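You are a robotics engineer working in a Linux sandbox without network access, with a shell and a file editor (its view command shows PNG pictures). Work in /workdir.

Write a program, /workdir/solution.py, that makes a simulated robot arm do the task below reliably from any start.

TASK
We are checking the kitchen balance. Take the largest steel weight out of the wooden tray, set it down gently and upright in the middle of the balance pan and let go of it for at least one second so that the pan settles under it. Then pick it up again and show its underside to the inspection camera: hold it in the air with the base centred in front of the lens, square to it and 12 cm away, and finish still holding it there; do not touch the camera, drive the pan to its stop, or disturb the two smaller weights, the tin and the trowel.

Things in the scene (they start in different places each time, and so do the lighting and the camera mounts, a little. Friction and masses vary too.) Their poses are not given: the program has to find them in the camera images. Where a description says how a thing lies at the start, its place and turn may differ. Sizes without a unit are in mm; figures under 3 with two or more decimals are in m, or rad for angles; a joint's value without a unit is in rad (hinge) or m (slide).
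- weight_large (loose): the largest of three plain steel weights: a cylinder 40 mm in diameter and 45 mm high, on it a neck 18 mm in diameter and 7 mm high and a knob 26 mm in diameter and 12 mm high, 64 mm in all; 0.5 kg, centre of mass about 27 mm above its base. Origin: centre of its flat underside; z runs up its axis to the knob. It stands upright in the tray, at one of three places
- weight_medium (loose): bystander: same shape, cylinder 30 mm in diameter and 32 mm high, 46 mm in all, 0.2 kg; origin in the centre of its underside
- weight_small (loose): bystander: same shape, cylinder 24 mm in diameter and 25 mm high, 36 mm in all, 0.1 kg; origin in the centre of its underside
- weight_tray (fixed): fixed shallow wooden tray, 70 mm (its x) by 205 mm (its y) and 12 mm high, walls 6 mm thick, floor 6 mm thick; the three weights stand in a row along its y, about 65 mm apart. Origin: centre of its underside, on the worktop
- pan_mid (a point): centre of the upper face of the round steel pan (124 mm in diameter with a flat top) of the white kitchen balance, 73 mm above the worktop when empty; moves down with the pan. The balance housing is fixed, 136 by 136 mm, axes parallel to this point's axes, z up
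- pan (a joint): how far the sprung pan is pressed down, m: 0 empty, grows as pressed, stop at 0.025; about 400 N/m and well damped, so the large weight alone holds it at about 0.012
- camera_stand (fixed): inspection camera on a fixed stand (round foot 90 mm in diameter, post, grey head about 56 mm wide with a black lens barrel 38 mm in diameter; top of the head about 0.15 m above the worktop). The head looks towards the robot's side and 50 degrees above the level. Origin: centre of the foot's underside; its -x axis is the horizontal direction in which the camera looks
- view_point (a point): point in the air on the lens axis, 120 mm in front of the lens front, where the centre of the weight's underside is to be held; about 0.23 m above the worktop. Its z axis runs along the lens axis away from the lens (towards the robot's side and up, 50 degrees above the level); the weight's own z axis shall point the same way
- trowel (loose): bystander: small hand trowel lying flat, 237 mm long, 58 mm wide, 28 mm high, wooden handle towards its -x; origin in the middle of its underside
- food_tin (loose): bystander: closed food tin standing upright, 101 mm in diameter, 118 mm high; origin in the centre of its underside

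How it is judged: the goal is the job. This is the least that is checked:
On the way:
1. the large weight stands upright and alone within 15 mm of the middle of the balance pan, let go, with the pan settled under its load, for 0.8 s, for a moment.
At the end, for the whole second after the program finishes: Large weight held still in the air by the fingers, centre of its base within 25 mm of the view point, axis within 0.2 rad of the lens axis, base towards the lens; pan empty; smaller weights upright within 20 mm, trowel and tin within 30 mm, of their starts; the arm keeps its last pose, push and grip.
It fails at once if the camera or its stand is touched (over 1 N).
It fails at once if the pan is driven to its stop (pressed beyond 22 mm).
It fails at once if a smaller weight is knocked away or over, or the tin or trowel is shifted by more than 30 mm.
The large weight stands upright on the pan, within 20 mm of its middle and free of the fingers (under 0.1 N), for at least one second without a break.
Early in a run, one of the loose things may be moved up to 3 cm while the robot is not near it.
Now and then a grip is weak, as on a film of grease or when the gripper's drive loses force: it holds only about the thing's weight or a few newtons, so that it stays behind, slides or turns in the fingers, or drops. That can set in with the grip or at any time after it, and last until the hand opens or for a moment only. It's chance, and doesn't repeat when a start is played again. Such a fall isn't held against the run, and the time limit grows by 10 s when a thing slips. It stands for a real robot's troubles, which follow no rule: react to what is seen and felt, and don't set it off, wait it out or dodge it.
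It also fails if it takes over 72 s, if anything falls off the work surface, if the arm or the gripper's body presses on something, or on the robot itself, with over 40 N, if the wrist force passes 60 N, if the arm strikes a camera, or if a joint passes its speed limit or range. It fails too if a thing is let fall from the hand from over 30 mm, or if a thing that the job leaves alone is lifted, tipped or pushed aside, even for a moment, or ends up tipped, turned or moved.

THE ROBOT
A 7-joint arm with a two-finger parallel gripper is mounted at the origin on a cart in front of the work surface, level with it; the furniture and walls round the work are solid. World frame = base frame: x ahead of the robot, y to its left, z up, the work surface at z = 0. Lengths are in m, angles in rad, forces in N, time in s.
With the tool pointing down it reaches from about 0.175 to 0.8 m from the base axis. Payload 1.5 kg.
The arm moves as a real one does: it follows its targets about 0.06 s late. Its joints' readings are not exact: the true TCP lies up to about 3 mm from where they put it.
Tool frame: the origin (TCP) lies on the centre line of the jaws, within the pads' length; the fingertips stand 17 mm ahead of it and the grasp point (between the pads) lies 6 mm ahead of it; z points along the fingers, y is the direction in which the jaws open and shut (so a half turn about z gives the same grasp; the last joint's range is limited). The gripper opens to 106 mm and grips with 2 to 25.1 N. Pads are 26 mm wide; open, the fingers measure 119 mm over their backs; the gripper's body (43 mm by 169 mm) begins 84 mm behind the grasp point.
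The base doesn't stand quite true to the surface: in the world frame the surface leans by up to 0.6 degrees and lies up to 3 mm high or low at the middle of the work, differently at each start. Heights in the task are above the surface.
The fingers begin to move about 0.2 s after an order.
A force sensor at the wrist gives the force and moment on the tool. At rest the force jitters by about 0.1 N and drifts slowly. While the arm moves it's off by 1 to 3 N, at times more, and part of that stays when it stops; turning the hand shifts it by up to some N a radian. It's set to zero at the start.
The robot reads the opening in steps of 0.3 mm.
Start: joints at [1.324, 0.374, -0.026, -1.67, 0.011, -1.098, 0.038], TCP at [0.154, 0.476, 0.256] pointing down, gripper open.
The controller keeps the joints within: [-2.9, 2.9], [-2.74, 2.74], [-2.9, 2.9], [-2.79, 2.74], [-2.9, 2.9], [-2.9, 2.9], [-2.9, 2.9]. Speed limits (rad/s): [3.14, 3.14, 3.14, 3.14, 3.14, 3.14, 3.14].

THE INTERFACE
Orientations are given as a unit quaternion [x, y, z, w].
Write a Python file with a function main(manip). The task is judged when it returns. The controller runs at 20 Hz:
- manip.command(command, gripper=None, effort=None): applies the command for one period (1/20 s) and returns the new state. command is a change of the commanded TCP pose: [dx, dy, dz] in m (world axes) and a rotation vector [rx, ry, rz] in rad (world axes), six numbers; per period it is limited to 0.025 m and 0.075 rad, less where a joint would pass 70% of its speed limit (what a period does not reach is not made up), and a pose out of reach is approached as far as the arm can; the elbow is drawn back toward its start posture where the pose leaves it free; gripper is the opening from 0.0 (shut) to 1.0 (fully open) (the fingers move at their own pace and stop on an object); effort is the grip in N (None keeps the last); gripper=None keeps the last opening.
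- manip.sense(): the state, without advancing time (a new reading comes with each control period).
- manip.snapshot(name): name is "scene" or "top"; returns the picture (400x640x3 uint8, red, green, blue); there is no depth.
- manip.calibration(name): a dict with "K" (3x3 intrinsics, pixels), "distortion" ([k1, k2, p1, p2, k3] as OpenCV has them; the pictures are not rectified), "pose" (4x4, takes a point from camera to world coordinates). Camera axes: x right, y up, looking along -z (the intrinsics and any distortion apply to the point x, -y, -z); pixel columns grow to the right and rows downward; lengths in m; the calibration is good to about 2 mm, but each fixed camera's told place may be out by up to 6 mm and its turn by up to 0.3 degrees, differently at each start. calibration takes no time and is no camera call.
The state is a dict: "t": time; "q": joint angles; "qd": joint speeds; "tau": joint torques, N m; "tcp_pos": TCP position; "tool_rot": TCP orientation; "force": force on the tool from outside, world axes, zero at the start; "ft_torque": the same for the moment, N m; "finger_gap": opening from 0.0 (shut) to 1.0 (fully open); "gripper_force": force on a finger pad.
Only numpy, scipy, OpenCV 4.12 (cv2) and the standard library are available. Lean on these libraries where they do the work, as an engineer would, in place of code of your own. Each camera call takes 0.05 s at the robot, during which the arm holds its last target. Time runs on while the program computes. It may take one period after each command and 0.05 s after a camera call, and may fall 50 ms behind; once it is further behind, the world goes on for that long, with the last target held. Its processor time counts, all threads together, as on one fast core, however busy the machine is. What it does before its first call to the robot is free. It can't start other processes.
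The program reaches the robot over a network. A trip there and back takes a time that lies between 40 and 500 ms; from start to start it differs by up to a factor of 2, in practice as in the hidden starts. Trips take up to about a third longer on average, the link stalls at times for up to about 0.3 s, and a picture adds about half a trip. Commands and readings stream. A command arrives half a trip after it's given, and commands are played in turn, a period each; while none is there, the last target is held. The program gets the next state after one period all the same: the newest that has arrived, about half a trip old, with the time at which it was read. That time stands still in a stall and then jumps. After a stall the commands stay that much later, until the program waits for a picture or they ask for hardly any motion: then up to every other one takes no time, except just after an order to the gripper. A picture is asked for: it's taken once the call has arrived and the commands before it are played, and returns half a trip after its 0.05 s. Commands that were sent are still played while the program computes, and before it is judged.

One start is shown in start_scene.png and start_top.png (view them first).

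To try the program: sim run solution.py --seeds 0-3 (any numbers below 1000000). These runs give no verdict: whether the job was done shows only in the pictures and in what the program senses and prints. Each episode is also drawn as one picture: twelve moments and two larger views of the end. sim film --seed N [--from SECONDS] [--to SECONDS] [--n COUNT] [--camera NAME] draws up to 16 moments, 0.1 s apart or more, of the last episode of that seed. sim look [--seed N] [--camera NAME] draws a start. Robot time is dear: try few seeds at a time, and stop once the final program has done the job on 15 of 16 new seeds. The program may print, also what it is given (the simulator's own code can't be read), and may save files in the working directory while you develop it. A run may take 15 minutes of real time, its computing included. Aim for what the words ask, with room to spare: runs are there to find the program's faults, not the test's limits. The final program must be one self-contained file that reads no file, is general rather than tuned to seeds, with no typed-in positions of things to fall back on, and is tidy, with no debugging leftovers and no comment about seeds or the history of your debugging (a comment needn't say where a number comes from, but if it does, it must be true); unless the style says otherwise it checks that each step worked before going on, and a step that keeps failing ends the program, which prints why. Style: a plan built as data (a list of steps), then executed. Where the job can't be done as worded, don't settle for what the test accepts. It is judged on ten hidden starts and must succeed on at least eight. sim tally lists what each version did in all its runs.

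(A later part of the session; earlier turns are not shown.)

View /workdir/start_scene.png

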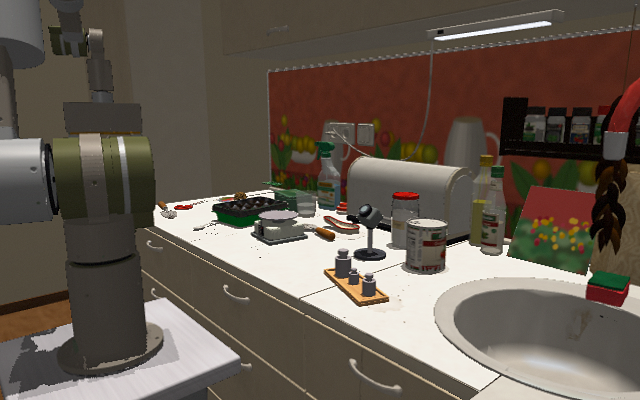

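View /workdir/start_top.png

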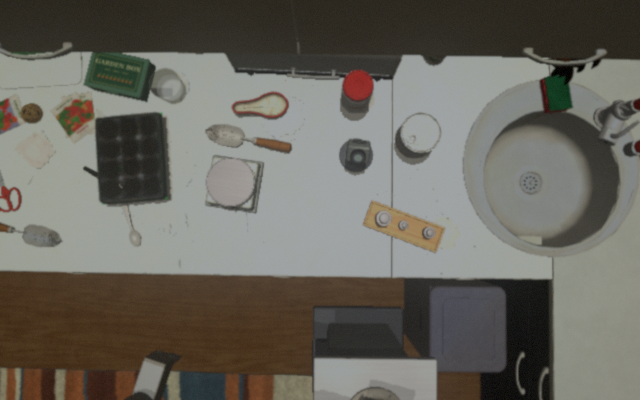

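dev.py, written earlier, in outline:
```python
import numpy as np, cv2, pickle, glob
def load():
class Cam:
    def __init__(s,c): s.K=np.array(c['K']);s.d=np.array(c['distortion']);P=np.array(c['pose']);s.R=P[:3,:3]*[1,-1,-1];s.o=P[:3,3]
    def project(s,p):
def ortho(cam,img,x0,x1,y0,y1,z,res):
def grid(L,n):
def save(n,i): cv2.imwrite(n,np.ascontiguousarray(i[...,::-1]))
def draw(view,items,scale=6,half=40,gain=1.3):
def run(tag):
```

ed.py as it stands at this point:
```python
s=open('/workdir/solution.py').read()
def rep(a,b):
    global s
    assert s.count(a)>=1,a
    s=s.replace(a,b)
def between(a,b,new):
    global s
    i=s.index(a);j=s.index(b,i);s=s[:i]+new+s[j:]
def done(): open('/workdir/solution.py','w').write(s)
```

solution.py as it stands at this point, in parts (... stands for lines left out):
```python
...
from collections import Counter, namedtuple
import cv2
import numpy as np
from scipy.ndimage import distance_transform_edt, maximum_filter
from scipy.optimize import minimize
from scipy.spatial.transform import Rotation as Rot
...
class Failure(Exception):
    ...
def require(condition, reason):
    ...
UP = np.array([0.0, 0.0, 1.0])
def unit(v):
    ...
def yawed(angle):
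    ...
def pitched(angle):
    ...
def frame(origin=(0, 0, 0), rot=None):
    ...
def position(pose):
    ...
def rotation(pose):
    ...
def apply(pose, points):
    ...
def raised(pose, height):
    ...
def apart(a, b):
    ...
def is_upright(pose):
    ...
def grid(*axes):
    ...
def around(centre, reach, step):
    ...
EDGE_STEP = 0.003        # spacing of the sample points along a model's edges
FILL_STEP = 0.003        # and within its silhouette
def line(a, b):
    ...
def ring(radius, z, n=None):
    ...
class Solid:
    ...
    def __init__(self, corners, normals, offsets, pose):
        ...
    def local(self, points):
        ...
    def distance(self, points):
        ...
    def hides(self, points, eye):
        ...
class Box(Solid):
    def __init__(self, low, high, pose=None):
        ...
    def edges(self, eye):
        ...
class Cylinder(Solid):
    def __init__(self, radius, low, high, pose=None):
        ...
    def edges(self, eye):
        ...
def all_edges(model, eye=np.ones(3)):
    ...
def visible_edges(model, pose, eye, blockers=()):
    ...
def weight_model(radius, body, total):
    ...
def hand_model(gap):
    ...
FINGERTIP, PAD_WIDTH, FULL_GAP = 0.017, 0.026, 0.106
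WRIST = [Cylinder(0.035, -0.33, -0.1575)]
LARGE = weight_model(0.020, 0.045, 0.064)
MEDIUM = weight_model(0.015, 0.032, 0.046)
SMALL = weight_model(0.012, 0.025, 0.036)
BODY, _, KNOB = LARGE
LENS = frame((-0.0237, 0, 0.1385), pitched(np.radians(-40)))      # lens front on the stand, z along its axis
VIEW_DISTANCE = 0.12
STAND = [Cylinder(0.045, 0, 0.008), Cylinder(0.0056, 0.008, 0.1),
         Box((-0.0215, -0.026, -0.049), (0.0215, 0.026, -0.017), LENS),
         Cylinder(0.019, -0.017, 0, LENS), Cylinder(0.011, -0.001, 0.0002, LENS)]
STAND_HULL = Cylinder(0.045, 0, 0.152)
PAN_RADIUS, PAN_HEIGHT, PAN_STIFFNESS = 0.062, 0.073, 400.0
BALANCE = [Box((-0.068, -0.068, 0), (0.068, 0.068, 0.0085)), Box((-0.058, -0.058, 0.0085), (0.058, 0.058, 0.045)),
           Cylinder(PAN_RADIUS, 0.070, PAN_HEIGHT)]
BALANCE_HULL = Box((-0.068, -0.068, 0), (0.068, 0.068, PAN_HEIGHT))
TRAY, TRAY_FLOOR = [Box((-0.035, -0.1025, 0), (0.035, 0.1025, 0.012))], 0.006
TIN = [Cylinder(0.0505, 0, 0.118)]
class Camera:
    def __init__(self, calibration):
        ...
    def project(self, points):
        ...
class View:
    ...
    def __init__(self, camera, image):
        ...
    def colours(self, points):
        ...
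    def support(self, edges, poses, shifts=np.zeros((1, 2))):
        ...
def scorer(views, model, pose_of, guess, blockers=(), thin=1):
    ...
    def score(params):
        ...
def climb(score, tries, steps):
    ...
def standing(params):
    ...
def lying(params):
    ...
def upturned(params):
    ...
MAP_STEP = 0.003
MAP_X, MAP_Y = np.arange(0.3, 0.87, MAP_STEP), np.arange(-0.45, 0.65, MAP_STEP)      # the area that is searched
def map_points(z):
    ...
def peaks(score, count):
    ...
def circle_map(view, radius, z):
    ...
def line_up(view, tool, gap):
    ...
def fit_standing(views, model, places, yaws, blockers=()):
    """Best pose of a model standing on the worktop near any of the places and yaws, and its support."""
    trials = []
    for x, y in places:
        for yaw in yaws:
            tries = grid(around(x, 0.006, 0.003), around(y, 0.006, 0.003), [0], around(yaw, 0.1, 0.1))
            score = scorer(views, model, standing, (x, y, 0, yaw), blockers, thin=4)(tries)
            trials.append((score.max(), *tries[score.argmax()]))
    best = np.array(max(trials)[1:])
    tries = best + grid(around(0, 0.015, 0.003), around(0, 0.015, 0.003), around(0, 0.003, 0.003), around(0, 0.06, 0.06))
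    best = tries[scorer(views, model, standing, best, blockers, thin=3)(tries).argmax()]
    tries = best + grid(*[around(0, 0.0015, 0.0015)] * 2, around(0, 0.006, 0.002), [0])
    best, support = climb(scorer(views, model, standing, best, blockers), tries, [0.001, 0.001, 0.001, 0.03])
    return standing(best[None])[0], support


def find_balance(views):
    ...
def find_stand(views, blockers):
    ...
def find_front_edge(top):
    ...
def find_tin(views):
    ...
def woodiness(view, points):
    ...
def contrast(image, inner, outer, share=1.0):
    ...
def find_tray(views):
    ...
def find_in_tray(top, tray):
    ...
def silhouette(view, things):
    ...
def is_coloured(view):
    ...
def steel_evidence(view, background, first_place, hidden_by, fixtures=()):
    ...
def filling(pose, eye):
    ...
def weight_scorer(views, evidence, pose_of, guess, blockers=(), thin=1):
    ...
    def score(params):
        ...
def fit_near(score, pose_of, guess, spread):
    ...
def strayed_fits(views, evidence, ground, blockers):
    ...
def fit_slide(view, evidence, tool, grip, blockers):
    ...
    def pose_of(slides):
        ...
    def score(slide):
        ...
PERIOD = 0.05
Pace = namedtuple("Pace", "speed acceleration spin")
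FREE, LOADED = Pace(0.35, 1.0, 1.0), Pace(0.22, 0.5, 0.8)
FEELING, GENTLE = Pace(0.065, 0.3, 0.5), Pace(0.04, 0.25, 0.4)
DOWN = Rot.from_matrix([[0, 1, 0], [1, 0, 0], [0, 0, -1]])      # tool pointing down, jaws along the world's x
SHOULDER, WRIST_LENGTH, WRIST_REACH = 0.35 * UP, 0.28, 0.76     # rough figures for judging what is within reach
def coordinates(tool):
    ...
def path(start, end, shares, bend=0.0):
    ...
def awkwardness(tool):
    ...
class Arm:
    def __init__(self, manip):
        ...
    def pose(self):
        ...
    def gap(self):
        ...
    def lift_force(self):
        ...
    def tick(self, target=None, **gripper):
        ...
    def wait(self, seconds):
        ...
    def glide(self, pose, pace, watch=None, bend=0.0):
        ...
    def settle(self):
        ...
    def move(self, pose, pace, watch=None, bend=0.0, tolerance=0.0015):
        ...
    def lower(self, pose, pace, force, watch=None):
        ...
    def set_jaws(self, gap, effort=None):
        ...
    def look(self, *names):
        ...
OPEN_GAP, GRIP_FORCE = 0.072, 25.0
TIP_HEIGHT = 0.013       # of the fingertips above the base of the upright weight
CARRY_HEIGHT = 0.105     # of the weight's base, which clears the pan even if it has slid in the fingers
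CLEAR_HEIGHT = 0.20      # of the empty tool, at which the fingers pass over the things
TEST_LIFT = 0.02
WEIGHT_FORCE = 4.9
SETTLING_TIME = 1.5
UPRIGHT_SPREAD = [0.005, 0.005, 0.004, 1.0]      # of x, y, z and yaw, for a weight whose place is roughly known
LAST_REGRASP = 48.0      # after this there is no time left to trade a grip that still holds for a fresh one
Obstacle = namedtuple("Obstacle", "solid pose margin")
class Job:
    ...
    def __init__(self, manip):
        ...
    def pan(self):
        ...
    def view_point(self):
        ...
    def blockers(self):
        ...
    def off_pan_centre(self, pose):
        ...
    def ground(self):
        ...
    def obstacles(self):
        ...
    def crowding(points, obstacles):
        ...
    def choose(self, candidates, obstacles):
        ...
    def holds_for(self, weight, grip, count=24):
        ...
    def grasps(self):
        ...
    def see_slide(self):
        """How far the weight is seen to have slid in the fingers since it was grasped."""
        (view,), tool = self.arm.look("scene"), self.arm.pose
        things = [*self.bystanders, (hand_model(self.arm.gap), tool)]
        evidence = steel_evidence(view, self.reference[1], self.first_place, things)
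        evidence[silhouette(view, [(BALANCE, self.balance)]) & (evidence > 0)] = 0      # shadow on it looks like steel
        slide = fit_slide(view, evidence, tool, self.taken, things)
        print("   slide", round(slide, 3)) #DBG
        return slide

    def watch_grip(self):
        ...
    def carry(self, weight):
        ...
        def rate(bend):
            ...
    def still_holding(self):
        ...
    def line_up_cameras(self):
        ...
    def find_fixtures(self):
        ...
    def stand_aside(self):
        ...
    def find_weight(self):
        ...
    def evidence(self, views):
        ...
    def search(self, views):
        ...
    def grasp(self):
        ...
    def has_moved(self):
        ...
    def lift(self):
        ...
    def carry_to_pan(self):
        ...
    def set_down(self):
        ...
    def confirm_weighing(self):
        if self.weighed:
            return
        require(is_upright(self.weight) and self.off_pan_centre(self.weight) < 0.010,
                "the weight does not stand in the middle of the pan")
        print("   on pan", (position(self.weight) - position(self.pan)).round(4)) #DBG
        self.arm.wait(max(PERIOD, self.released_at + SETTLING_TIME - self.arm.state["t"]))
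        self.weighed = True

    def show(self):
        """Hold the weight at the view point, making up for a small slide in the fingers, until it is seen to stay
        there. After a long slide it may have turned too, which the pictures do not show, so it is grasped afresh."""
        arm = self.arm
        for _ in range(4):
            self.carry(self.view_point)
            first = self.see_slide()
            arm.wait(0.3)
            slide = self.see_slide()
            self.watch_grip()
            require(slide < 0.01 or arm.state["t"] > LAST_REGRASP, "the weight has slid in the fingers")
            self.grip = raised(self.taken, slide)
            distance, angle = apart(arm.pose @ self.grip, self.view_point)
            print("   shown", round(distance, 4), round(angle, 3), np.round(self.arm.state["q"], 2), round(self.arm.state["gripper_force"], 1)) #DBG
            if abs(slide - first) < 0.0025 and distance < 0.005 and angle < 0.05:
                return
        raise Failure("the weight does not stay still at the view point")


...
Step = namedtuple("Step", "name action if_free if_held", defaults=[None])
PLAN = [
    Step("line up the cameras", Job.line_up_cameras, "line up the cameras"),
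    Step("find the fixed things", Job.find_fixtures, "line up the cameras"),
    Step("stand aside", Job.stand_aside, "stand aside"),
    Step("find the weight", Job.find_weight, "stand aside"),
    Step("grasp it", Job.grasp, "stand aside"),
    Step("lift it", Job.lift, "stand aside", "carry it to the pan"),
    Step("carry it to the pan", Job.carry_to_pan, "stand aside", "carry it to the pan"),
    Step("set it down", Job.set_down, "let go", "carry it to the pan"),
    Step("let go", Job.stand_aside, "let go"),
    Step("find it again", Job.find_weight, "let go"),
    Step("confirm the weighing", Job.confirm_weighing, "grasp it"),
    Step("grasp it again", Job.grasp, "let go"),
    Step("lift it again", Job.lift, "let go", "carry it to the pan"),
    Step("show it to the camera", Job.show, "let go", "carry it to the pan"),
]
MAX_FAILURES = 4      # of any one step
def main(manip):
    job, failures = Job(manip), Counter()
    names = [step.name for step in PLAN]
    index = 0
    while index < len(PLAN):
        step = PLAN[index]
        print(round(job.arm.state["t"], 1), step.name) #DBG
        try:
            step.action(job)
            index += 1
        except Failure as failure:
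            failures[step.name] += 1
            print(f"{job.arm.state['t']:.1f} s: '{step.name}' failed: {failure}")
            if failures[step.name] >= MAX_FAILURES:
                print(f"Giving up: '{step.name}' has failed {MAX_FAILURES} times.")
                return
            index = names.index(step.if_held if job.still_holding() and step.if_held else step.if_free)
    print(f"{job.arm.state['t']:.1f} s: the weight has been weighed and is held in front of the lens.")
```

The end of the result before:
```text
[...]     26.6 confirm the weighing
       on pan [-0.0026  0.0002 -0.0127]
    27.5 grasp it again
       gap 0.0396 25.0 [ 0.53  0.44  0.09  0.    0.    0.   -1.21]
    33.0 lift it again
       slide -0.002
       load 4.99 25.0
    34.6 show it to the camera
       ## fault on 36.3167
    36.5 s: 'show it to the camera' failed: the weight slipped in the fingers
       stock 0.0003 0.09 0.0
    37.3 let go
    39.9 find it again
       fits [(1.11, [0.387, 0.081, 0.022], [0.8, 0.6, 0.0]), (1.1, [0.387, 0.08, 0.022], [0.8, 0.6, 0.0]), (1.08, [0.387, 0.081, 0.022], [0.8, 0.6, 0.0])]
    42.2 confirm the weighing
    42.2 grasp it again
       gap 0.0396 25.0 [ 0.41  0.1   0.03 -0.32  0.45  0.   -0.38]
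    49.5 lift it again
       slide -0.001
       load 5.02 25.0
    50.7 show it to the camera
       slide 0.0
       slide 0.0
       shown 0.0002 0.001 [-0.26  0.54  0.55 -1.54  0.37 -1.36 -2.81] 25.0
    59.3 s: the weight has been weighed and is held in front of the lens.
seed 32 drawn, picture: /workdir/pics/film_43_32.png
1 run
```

```bash
cd /workdir && python -c "
import dev,numpy as np
from solution import *
L=[]
for t in('33677','78453','84787'):
    d,V=dev.run(t);L.append(dev.crop(V[-1][0],position(V[-1][1]),40,5))
dev.save('a.png',dev.grid(L,3))
d,V=dev.run('78453')
for s,c,k in d['log'][::6]:
    if 43<s['t']<52: print(round(s['t'],1),np.round(s['tcp_pos'],3),np.round(s['q'],2),round(s['finger_gap'],2))
"
```

View /workdir/a.png

View /workdir/pics/film_43_32.png

```text
43.2 [ 0.637 -0.109  0.092] [-1.02  0.72  0.91 -2.06  0.28 -0.02  2.01] 0.37
43.5 [ 0.636 -0.109  0.092] [-1.02  0.72  0.91 -2.06  0.28 -0.02  2.01] 0.41
43.8 [ 0.636 -0.109  0.091] [-1.02  0.72  0.91 -2.06  0.28 -0.02  2.01] 0.68
44.1 [ 0.634 -0.107  0.125] [-1.03  0.64  0.93 -2.06  0.31 -0.09  2.04] 0.68
44.4 [ 0.635 -0.108  0.188] [-1.07  0.51  0.97 -2.03  0.37 -0.21  2.06] 0.68
44.7 [ 0.635 -0.109  0.199] [-1.07  0.48  0.95 -2.01  0.41 -0.25  2.04] 0.68
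45.0 [ 0.633 -0.109  0.199] [-1.06  0.48  0.94 -2.01  0.43 -0.26  1.98] 0.68
45.3 [ 0.629 -0.109  0.2  ] [-1.05  0.46  0.92 -2.01  0.44 -0.27  1.91] 0.68
45.6 [ 0.62  -0.109  0.2  ] [-1.04  0.44  0.91 -2.02  0.44 -0.29  1.81] 0.68
45.9 [ 0.608 -0.108  0.2  ] [-1.04  0.42  0.89 -2.03  0.42 -0.3   1.69] 0.68
46.2 [ 0.594 -0.108  0.2  ] [-1.04  0.39  0.88 -2.05  0.4  -0.32  1.54] 0.68
46.5 [ 0.578 -0.108  0.2  ] [-1.03  0.36  0.87 -2.08  0.38 -0.35  1.37] 0.68
46.8 [ 0.559 -0.108  0.201] [-1.03  0.32  0.86 -2.1   0.35 -0.38  1.17] 0.68
47.1 [ 0.539 -0.107  0.201] [-1.03  0.28  0.85 -2.12  0.33 -0.41  0.95] 0.68
47.4 [ 0.518 -0.107  0.201] [-1.01  0.24  0.82 -2.14  0.3  -0.45  0.7 ] 0.68
47.7 [ 0.495 -0.107  0.201] [-0.99  0.21  0.79 -2.17  0.28 -0.49  0.44] 0.68
48.0 [ 0.472 -0.107  0.201] [-0.96  0.17  0.75 -2.18  0.26 -0.53  0.17] 0.68
48.3 [ 0.449 -0.107  0.201] [-0.92  0.14  0.69 -2.2   0.24 -0.57 -0.1 ] 0.68
48.6 [ 0.426 -0.106  0.201] [-0.87  0.12  0.63 -2.22  0.21 -0.61 -0.37] 0.68
48.9 [ 0.404 -0.106  0.201] [-0.82  0.09  0.57 -2.23  0.18 -0.64 -0.62] 0.68
49.2 [ 0.383 -0.106  0.201] [-0.76  0.08  0.51 -2.24  0.14 -0.68 -0.86] 0.68
49.5 [ 0.363 -0.106  0.201] [-0.71  0.06  0.45 -2.25  0.11 -0.71 -1.08] 0.68
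49.8 [ 0.346 -0.106  0.201] [-0.65  0.05  0.39 -2.26  0.08 -0.74 -1.27] 0.68
50.1 [ 0.33  -0.106  0.201] [-0.6   0.05  0.34 -2.27  0.06 -0.76 -1.44] 0.68
50.4 [ 0.317 -0.105  0.201] [-0.55  0.04  0.29 -2.27  0.03 -0.78 -1.58] 0.68
50.7 [ 0.307 -0.105  0.201] [-0.5   0.04  0.24 -2.28  0.02 -0.79 -1.69] 0.68
51.0 [ 0.299 -0.106  0.201] [-0.46  0.04  0.2  -2.28  0.   -0.81 -1.77] 0.68
51.3 [ 0.293 -0.106  0.199] [-0.42  0.05  0.16 -2.28 -0.01 -0.81 -1.81] 0.68
51.6 [ 0.292 -0.106  0.2  ] [-0.39  0.06  0.12 -2.27 -0.01 -0.81 -1.83] 0.68
```

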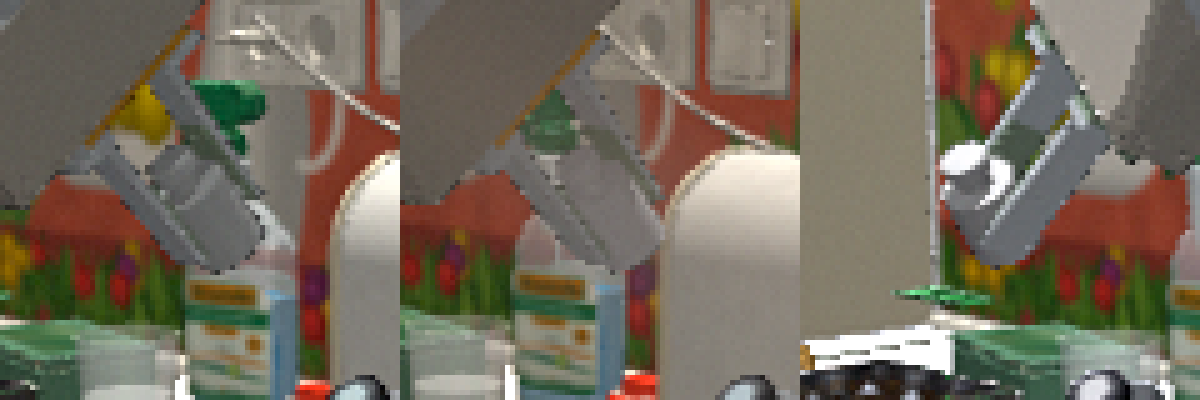

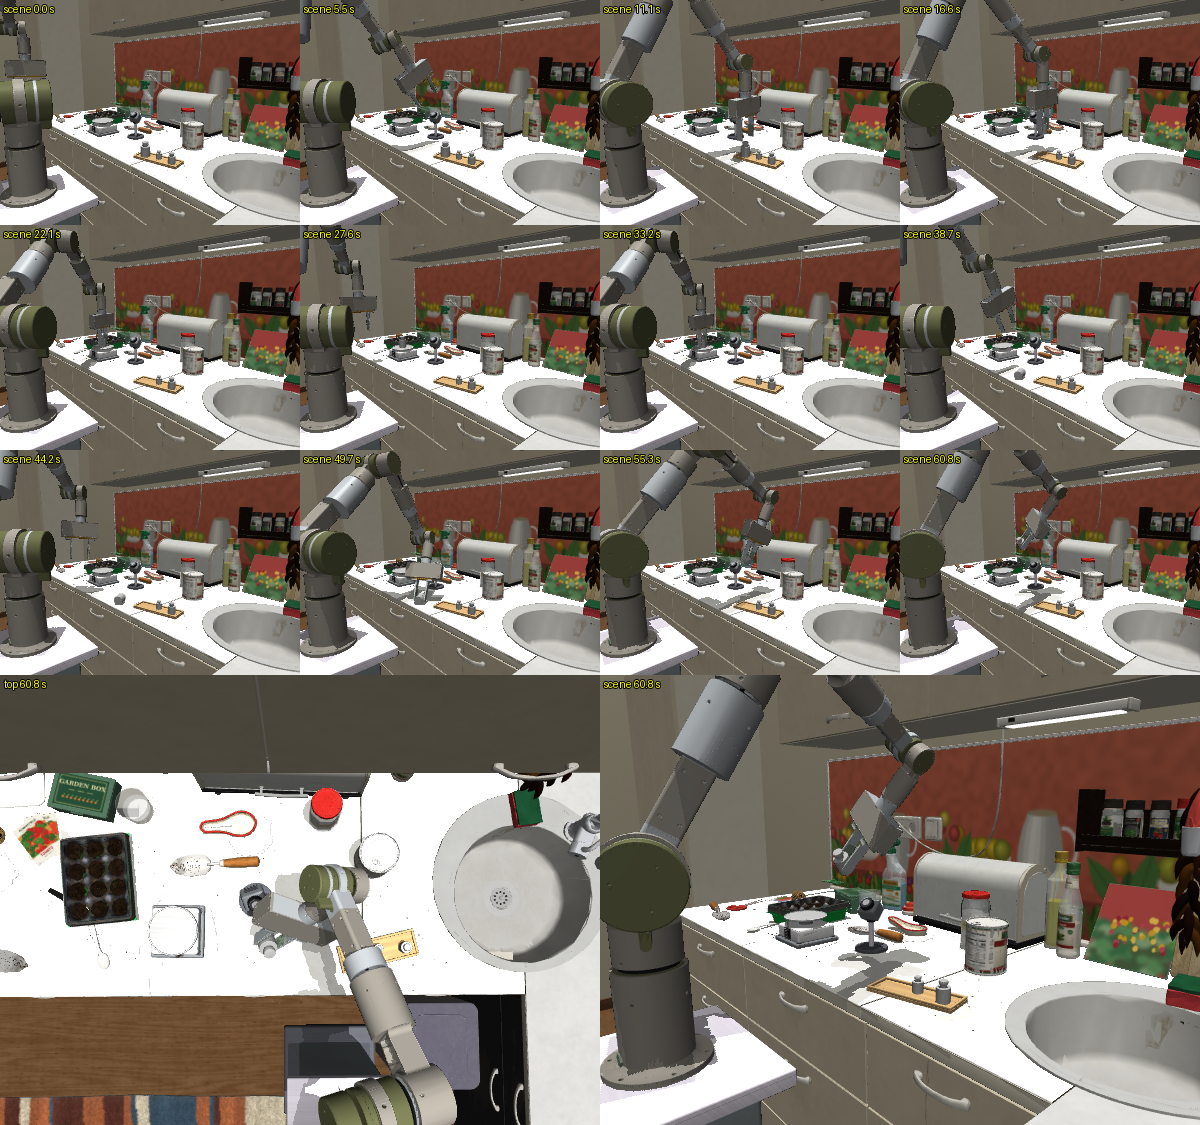

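```bash
cd /workdir && cp solution.py dev_solution.py && grep -v '#DBG' dev_solution.py > solution.py && cat > e1.py <<'EOF'
from ed import *
rep('''        slide = fit_slide(view, evidence, tool, self.taken, things)
        return slide
''','''        return fit_slide(view, evidence, tool, self.taken, things)
''')
rep('''        self.weighed = True
''','''        self.weighed = True
        print(f"{self.arm.state['t']:.1f} s: the weight ({self.load:.1f} N) has stood free on the pan for "
              f"{self.arm.state['t'] - self.released_at:.1f} s, {1000 * self.off_pan_centre(self.weight):.0f} mm "
              "from its middle.")
''')
rep('''            if abs(slide - first) < 0.0025 and distance < 0.005 and angle < 0.05:
                return
''','''            if abs(slide - first) < 0.0025 and distance < 0.005 and angle < 0.05:
                print(f"{arm.state['t']:.1f} s: its base is held {1000 * distance:.0f} mm from the view point.")
                return
''')
rep('''    print(f"{job.arm.state['t']:.1f} s: the weight has been weighed and is held in front of the lens.")
''','''    print("The job is done.")
''')
rep('''    tries = best + grid(around(0, 0.015, 0.003), around(0, 0.015, 0.003), around(0, 0.003, 0.003), around(0, 0.06, 0.06))
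''','''    tries = best + grid(*[around(0, 0.015, 0.003)] * 2, around(0, 0.003, 0.003), around(0, 0.06, 0.06))
''')
done()
EOF
python e1.py; awk 'length>120{print FILENAME":"FNR}' solution.py; python -m pyflakes solution.py 2>&1 | head; python - <<'EOF'
import re,collections
s=open('/workdir/solution.py').read()
c=collections.Counter(re.findall(r'[A-Za-z_]\w+',re.sub(r'""".*?"""|#.*?\n|"[^"\n]*"','',s,flags=re.S)))
print([k for k,v in c.items() if v==1])
EOF
grep -n -i "seed\|debug\|TUNE" solution.py; wc -l solution.py
```

```text
['collections', 'numpy', 'ndimage', 'optimize', 'spatial', 'Rotation', 'setNumThreads', 'Exception', 'keepdims', 'broadcast_shapes', 'swapaxes', 'arccos', 'stack', 'meshgrid', 'indexing', 'tile', 'endpoint', 'zeros_like', 'radians', 'GaussianBlur', 'Scharr', 'CV_32F', 'merge', 'dict', 'initial_simplex', 'xatol', 'fatol', 'maxfev', 'method', 'fun', 'nonzero', 'array_split', 'filter2D', 'hypot', 'bool', 'transpose', 'fillConvexPoly', 'convexHull', 'int32', 'ptp', 'select', 'dilate', 'svd', 'any', 'ravel', 'divide', 'inf', 'items', 'sorted', 'connectedComponents', 'connectivity', 'bincount', 'minlength', 'align_vectors', 'sense', 'from_quat', 'command', 'diff', 'acceleration', 'int', 'ceil', 'snapshot', 'staticmethod', 'margin', 'map', 'copysign', 'argmin', 'defaults', 'main', 'try', 'action', 'except', 'failure', 'if_free']
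1029 solution.py
```

```bash
cd /workdir && sim run solution.py --seeds 100-103
```

```text
seed 100: ran (43.87 s, 2.81 s of it while the program computed)
  peaks (forces smoothed over 0.04 s; joint_speed as a share of its limit): {'wrist_N': 5.83, 'joint_speed': 0.29}
  printed:
    11.7 s: 'grasp it' failed: the weight seems to have been moved
    32.9 s: the weight (5.1 N) has stood free on the pan for 3.8 s, 3 mm from its middle.
    42.4 s: its base is held 1 mm from the view point.
    The job is done.
seed 101: ran (38.04 s, 2.85 s of it while the program computed)
  peaks (forces smoothed over 0.04 s; joint_speed as a share of its limit): {'wrist_N': 5.58, 'joint_speed': 0.41}
  printed:
    27.1 s: the weight (5.1 N) has stood free on the pan for 3.9 s, 2 mm from its middle.
    36.6 s: its base is held 4 mm from the view point.
    The job is done.
seed 102: ran (38.1 s, 2.96 s of it while the program computed)
  peaks (forces smoothed over 0.04 s; joint_speed as a share of its limit): {'wrist_N': 5.86, 'joint_speed': 0.31}
  printed:
    26.0 s: the weight (5.0 N) has stood free on the pan for 4.2 s, 5 mm from its middle.
    36.6 s: its base is held 4 mm from the view point.
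    The job is done.
seed 103: ran (38.51 s, 3.12 s of it while the program computed)
  peaks (forces smoothed over 0.04 s; joint_speed as a share of its limit): {'wrist_N': 6.8, 'joint_speed': 0.49}
  printed:
    27.6 s: the weight (5.2 N) has stood free on the pan for 3.8 s, 3 mm from its middle.
    37.0 s: its base is held 0 mm from the view point.
    The job is done.
seed 100 drawn, picture: /workdir/pics/film_48_100.png
seed 101 drawn, picture: /workdir/pics/film_48_101.png
seed 102 drawn, picture: /workdir/pics/film_48_102.png
seed 103 drawn, picture: /workdir/pics/film_48_103.png
4 run
```

View /workdir/pics/film_48_100.png

```bash
cd /workdir && cat > ends.py <<'EOF'
import sys,glob,cv2,numpy as np,os
L=[]
for s in sys.argv[1:]:
    f=max(glob.glob(f'pics/film_*_{s}.png'),key=os.path.getmtime);im=cv2.imread(f)
    top0=im[675:,:600][70:350,100:480];sc=im[675:,600:][70:350,150:450]
    first=cv2.resize(im[80:190,80:230],None,fx=2.545,fy=2.545)[:280]
    L.append(np.hstack([first,top0,sc]))
cv2.imwrite('a.png',np.vstack(L))
EOF
python ends.py 100 101 102 103
```

View /workdir/a.png

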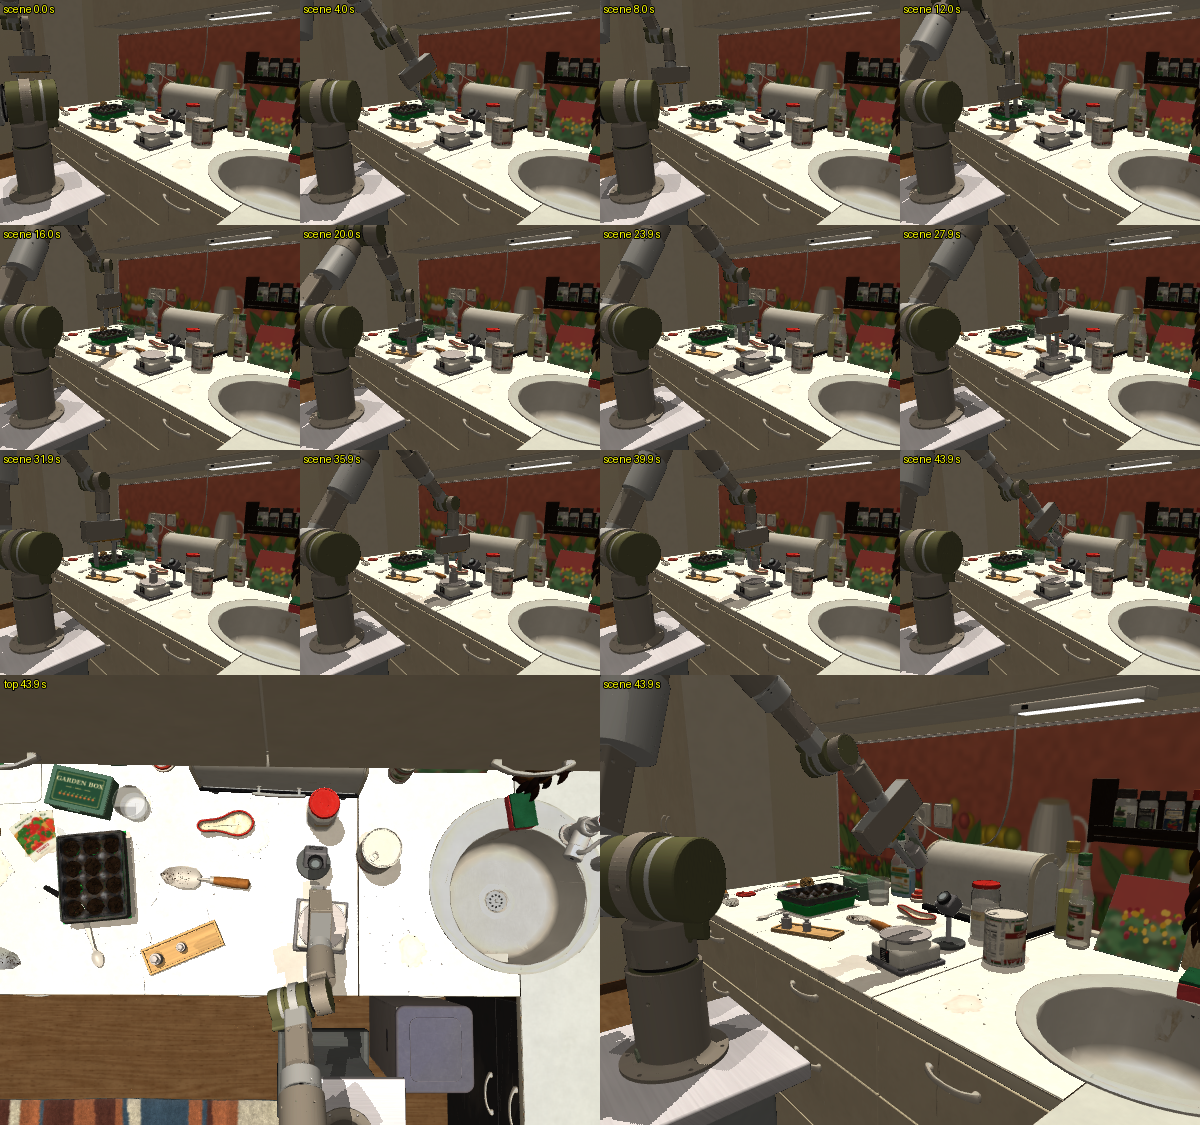

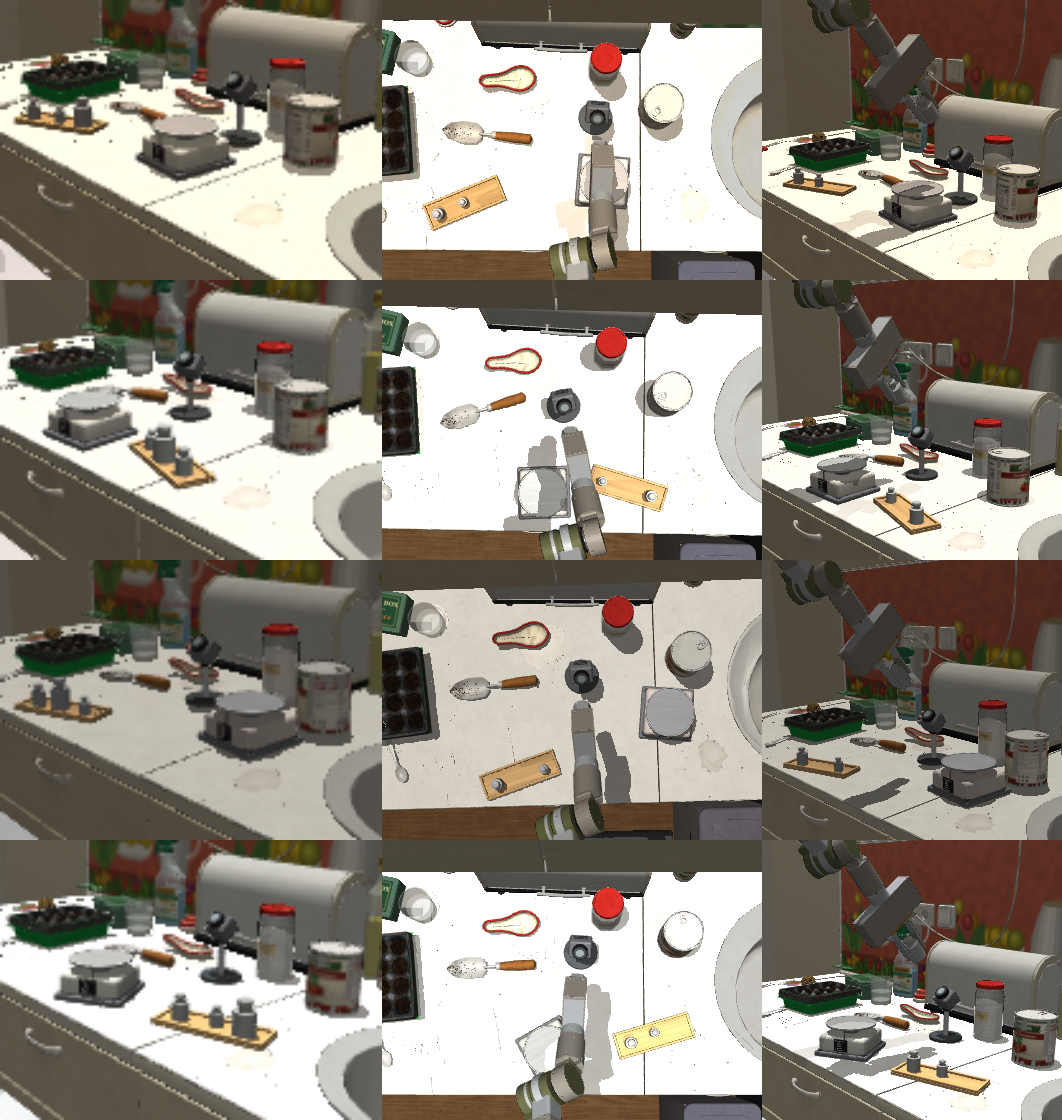

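```bash
cd /workdir && sim run solution.py --seeds 104-107 && python ends.py 104 105 106 107
```

View /workdir/a.png

```text
seed 104: ran (36.81 s, 3.0 s of it while the program computed)
  peaks (forces smoothed over 0.04 s; joint_speed as a share of its limit): {'wrist_N': 5.8, 'joint_speed': 0.34}
  printed:
    25.6 s: the weight (5.2 N) has stood free on the pan for 4.0 s, 3 mm from its middle.
    35.3 s: its base is held 3 mm from the view point.
    The job is done.
seed 105: ran (38.58 s, 2.75 s of it while the program computed)
  peaks (forces smoothed over 0.04 s; joint_speed as a share of its limit): {'wrist_N': 5.75, 'joint_speed': 0.36}
  printed:
    26.9 s: the weight (5.0 N) has stood free on the pan for 4.4 s, 2 mm from its middle.
    37.1 s: its base is held 1 mm from the view point.
    The job is done.
seed 106: ran (39.47 s, 2.93 s of it while the program computed)
  peaks (forces smoothed over 0.04 s; joint_speed as a share of its limit): {'wrist_N': 5.56, 'joint_speed': 0.3}
  printed:
    28.2 s: the weight (5.0 N) has stood free on the pan for 4.3 s, 1 mm from its middle.
    38.0 s: its base is held 1 mm from the view point.
    The job is done.
seed 107: ran (37.84 s, 3.21 s of it while the program computed)
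  peaks (forces smoothed over 0.04 s; joint_speed as a share of its limit): {'wrist_N': 5.68, 'joint_speed': 0.28}
  printed:
    26.2 s: the weight (5.0 N) has stood free on the pan for 4.3 s, 2 mm from its middle.
    36.3 s: its base is held 0 mm from the view point.
    The job is done.
seed 104 drawn, picture: /workdir/pics/film_52_104.png
seed 105 drawn, picture: /workdir/pics/film_52_105.png
seed 106 drawn, picture: /workdir/pics/film_52_106.png
seed 107 drawn, picture: /workdir/pics/film_52_107.png
4 run
```

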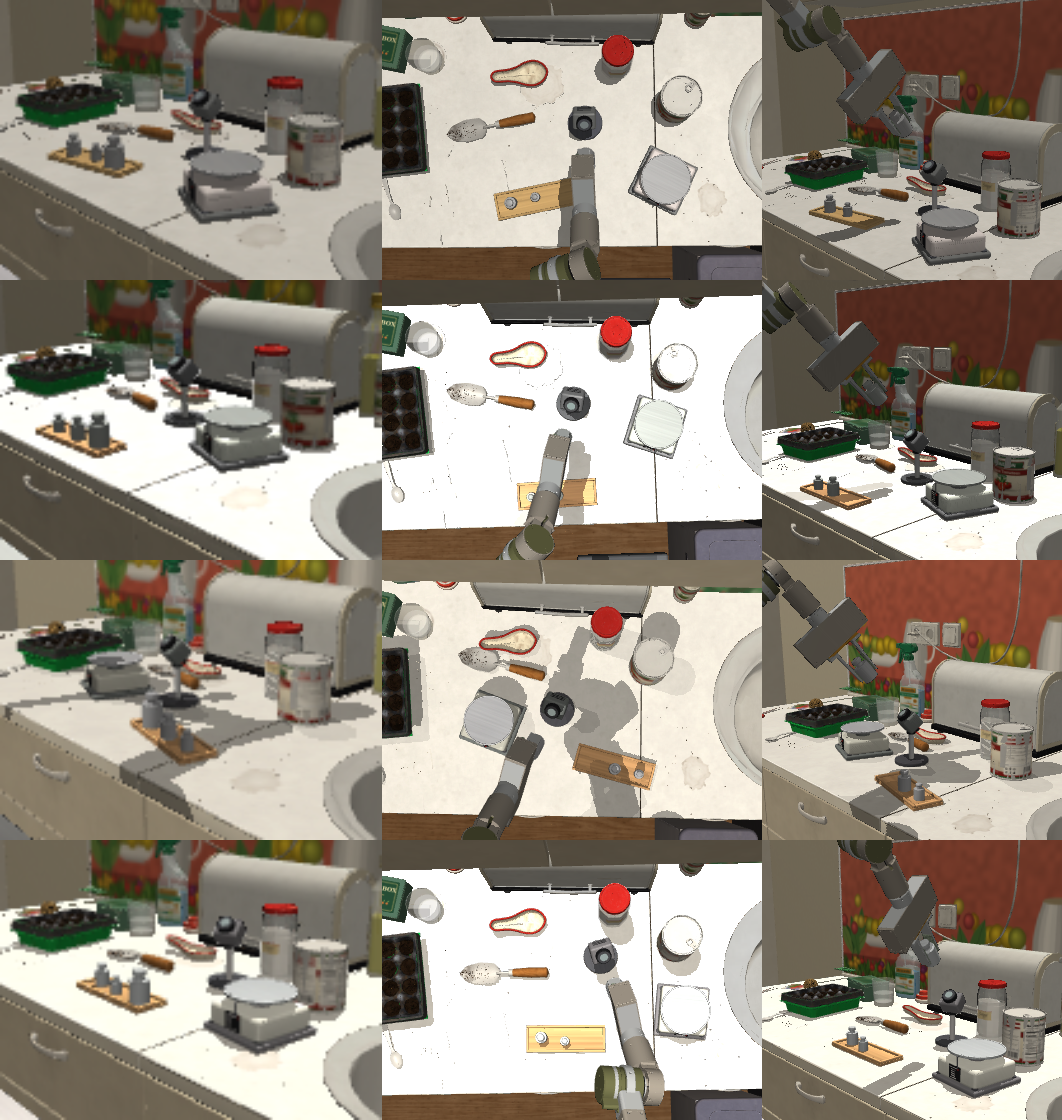

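```bash
cd /workdir && sim run solution.py --seeds 108-111 && python ends.py 108 109 110 111
```

View /workdir/a.png

```text
seed 108: ran (35.28 s, 2.55 s of it while the program computed)
  peaks (forces smoothed over 0.04 s; joint_speed as a share of its limit): {'wrist_N': 5.69, 'joint_speed': 0.34}
  printed:
    24.2 s: the weight (4.8 N) has stood free on the pan for 4.0 s, 5 mm from its middle.
    33.8 s: its base is held 2 mm from the view point.
    The job is done.
seed 109: ran (39.34 s, 2.64 s of it while the program computed)
  peaks (forces smoothed over 0.04 s; joint_speed as a share of its limit): {'wrist_N': 5.59, 'joint_speed': 0.5}
  printed:
    28.1 s: the weight (5.1 N) has stood free on the pan for 3.8 s, 1 mm from its middle.
    37.8 s: its base is held 0 mm from the view point.
    The job is done.
seed 110: ran (39.88 s, 2.51 s of it while the program computed)
  peaks (forces smoothed over 0.04 s; joint_speed as a share of its limit): {'wrist_N': 5.58, 'joint_speed': 0.49}
  printed:
    28.4 s: the weight (5.0 N) has stood free on the pan for 3.7 s, 2 mm from its middle.
    38.4 s: its base is held 0 mm from the view point.
    The job is done.
seed 111: ran (35.69 s, 2.62 s of it while the program computed)
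  peaks (forces smoothed over 0.04 s; joint_speed as a share of its limit): {'wrist_N': 5.8, 'joint_speed': 0.37}
  printed:
    25.2 s: the weight (5.0 N) has stood free on the pan for 3.8 s, 0 mm from its middle.
    34.2 s: its base is held 1 mm from the view point.
    The job is done.
seed 108 drawn, picture: /workdir/pics/film_56_108.png
seed 109 drawn, picture: /workdir/pics/film_56_109.png
seed 110 drawn, picture: /workdir/pics/film_56_110.png
seed 111 drawn, picture: /workdir/pics/film_56_111.png
4 run
```

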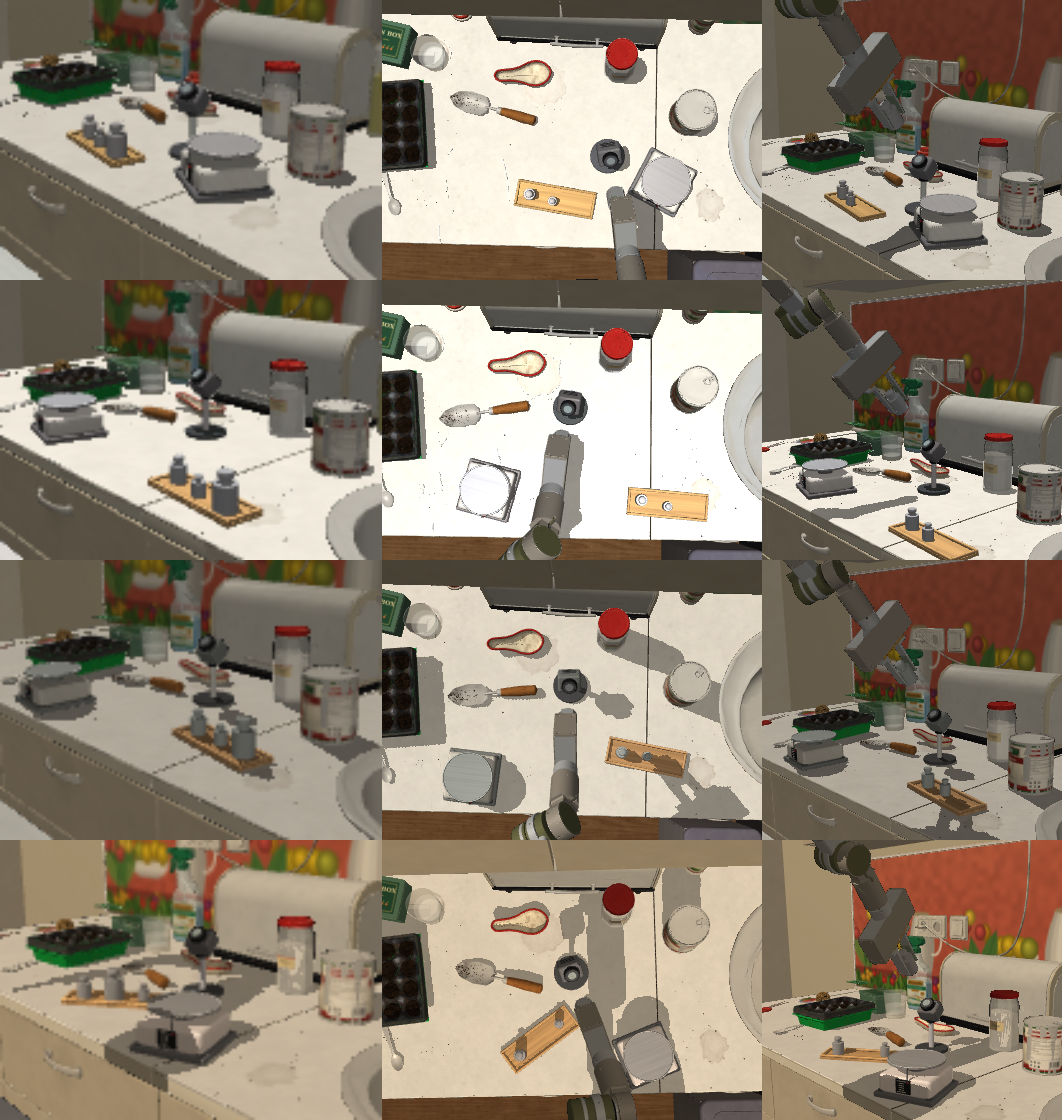

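```bash
cd /workdir && sim run solution.py --seeds 112-115 && python ends.py 112 113 114 115; sim tally | tail -6
```

View /workdir/a.png

```text
seed 112: ran (38.99 s, 2.67 s of it while the program computed)
  peaks (forces smoothed over 0.04 s; joint_speed as a share of its limit): {'wrist_N': 5.62, 'joint_speed': 0.28}
  printed:
    25.7 s: the weight (5.0 N) has stood free on the pan for 3.8 s, 4 mm from its middle.
    37.5 s: its base is held 0 mm from the view point.
    The job is done.
seed 113: ran (40.13 s, 2.62 s of it while the program computed)
  peaks (forces smoothed over 0.04 s; joint_speed as a share of its limit): {'wrist_N': 5.79, 'joint_speed': 0.31}
  printed:
    27.9 s: the weight (4.8 N) has stood free on the pan for 3.9 s, 1 mm from its middle.
    38.6 s: its base is held 2 mm from the view point.
    The job is done.
seed 114: ran (40.14 s, 2.73 s of it while the program computed)
  peaks (forces smoothed over 0.04 s; joint_speed as a share of its limit): {'wrist_N': 5.62, 'joint_speed': 0.31}
  printed:
    27.4 s: the weight (5.0 N) has stood free on the pan for 4.1 s, 4 mm from its middle.
    38.7 s: its base is held 4 mm from the view point.
    The job is done.
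seed 115: ran (38.32 s, 2.56 s of it while the program computed)
  peaks (forces smoothed over 0.04 s; joint_speed as a share of its limit): {'wrist_N': 5.63, 'joint_speed': 0.39}
  printed:
    27.4 s: the weight (5.3 N) has stood free on the pan for 3.6 s, 4 mm from its middle.
    36.8 s: its base is held 3 mm from the view point.
    The job is done.
seed 112 drawn, picture: /workdir/pics/film_60_112.png
seed 113 drawn, picture: /workdir/pics/film_60_113.png
seed 114 drawn, picture: /workdir/pics/film_60_114.png
seed 115 drawn, picture: /workdir/pics/film_60_115.png
4 run
version 11, logged_40.py: 1 runs, on seeds 40; peak wrist force 6 N, highest fall 46 mm, largest shift of a thing to be left alone 0 mm
version 12, logged_41.py: 1 runs, on seeds 41; peak wrist force 6 N, highest fall 54 mm, largest shift of a thing to be left alone 0 mm
version 13, logged_40.py: 1 runs, on seeds 40; peak wrist force 6 N, highest fall 39 mm, largest shift of a thing to be left alone 0 mm
version 14, logged_41.py: 1 runs, on seeds 41; peak wrist force 6 N, highest fall 52 mm, largest shift of a thing to be left alone 0 mm
version 15, logged_32.py: 1 runs, on seeds 32; peak wrist force 6 N, highest fall 162 mm, largest shift of a thing to be left alone 0 mm
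version 16, solution.py as it stands: 16 runs, on seeds 100-115; peak wrist force 7 N, highest fall 0 mm, largest shift of a thing to be left alone 0 mm
```

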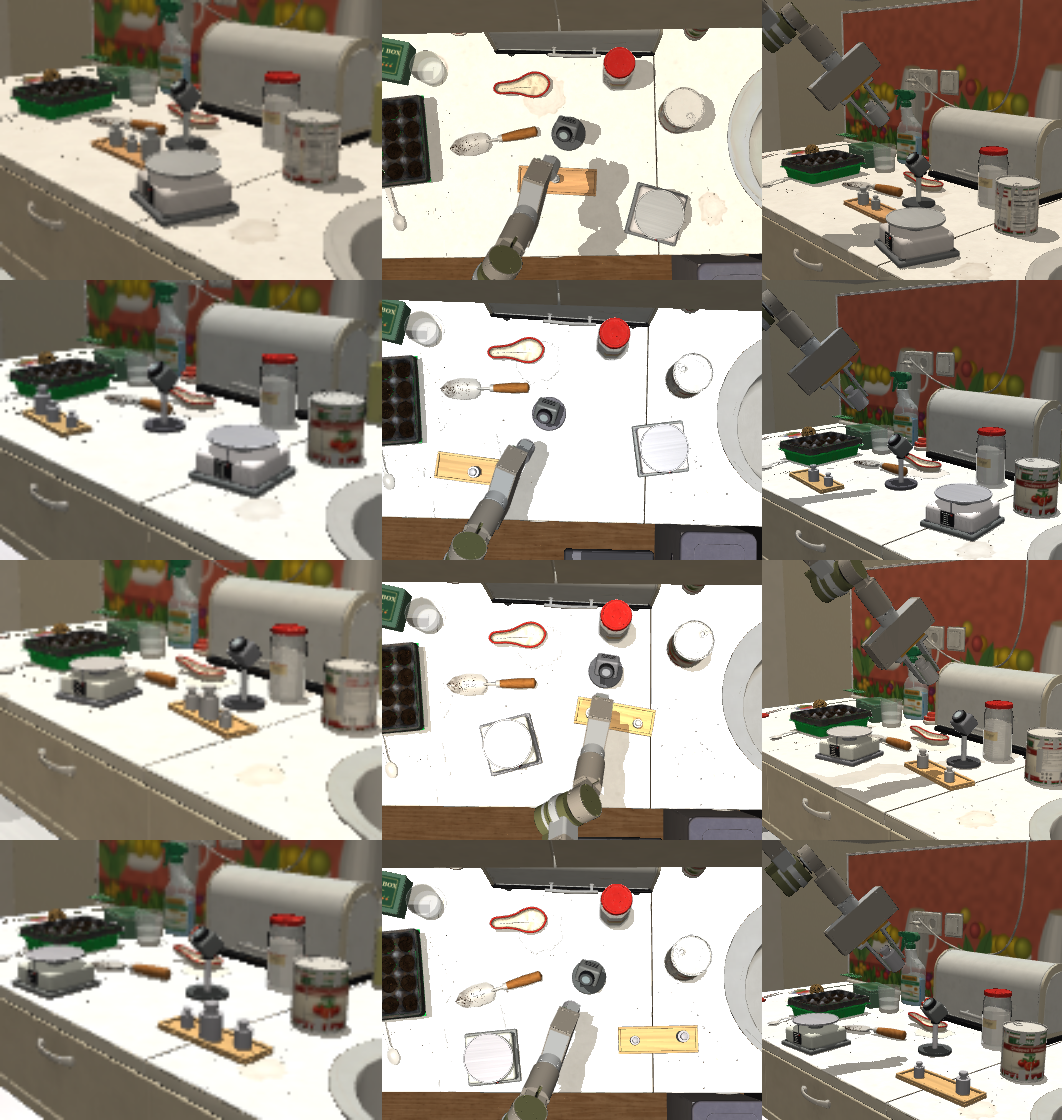

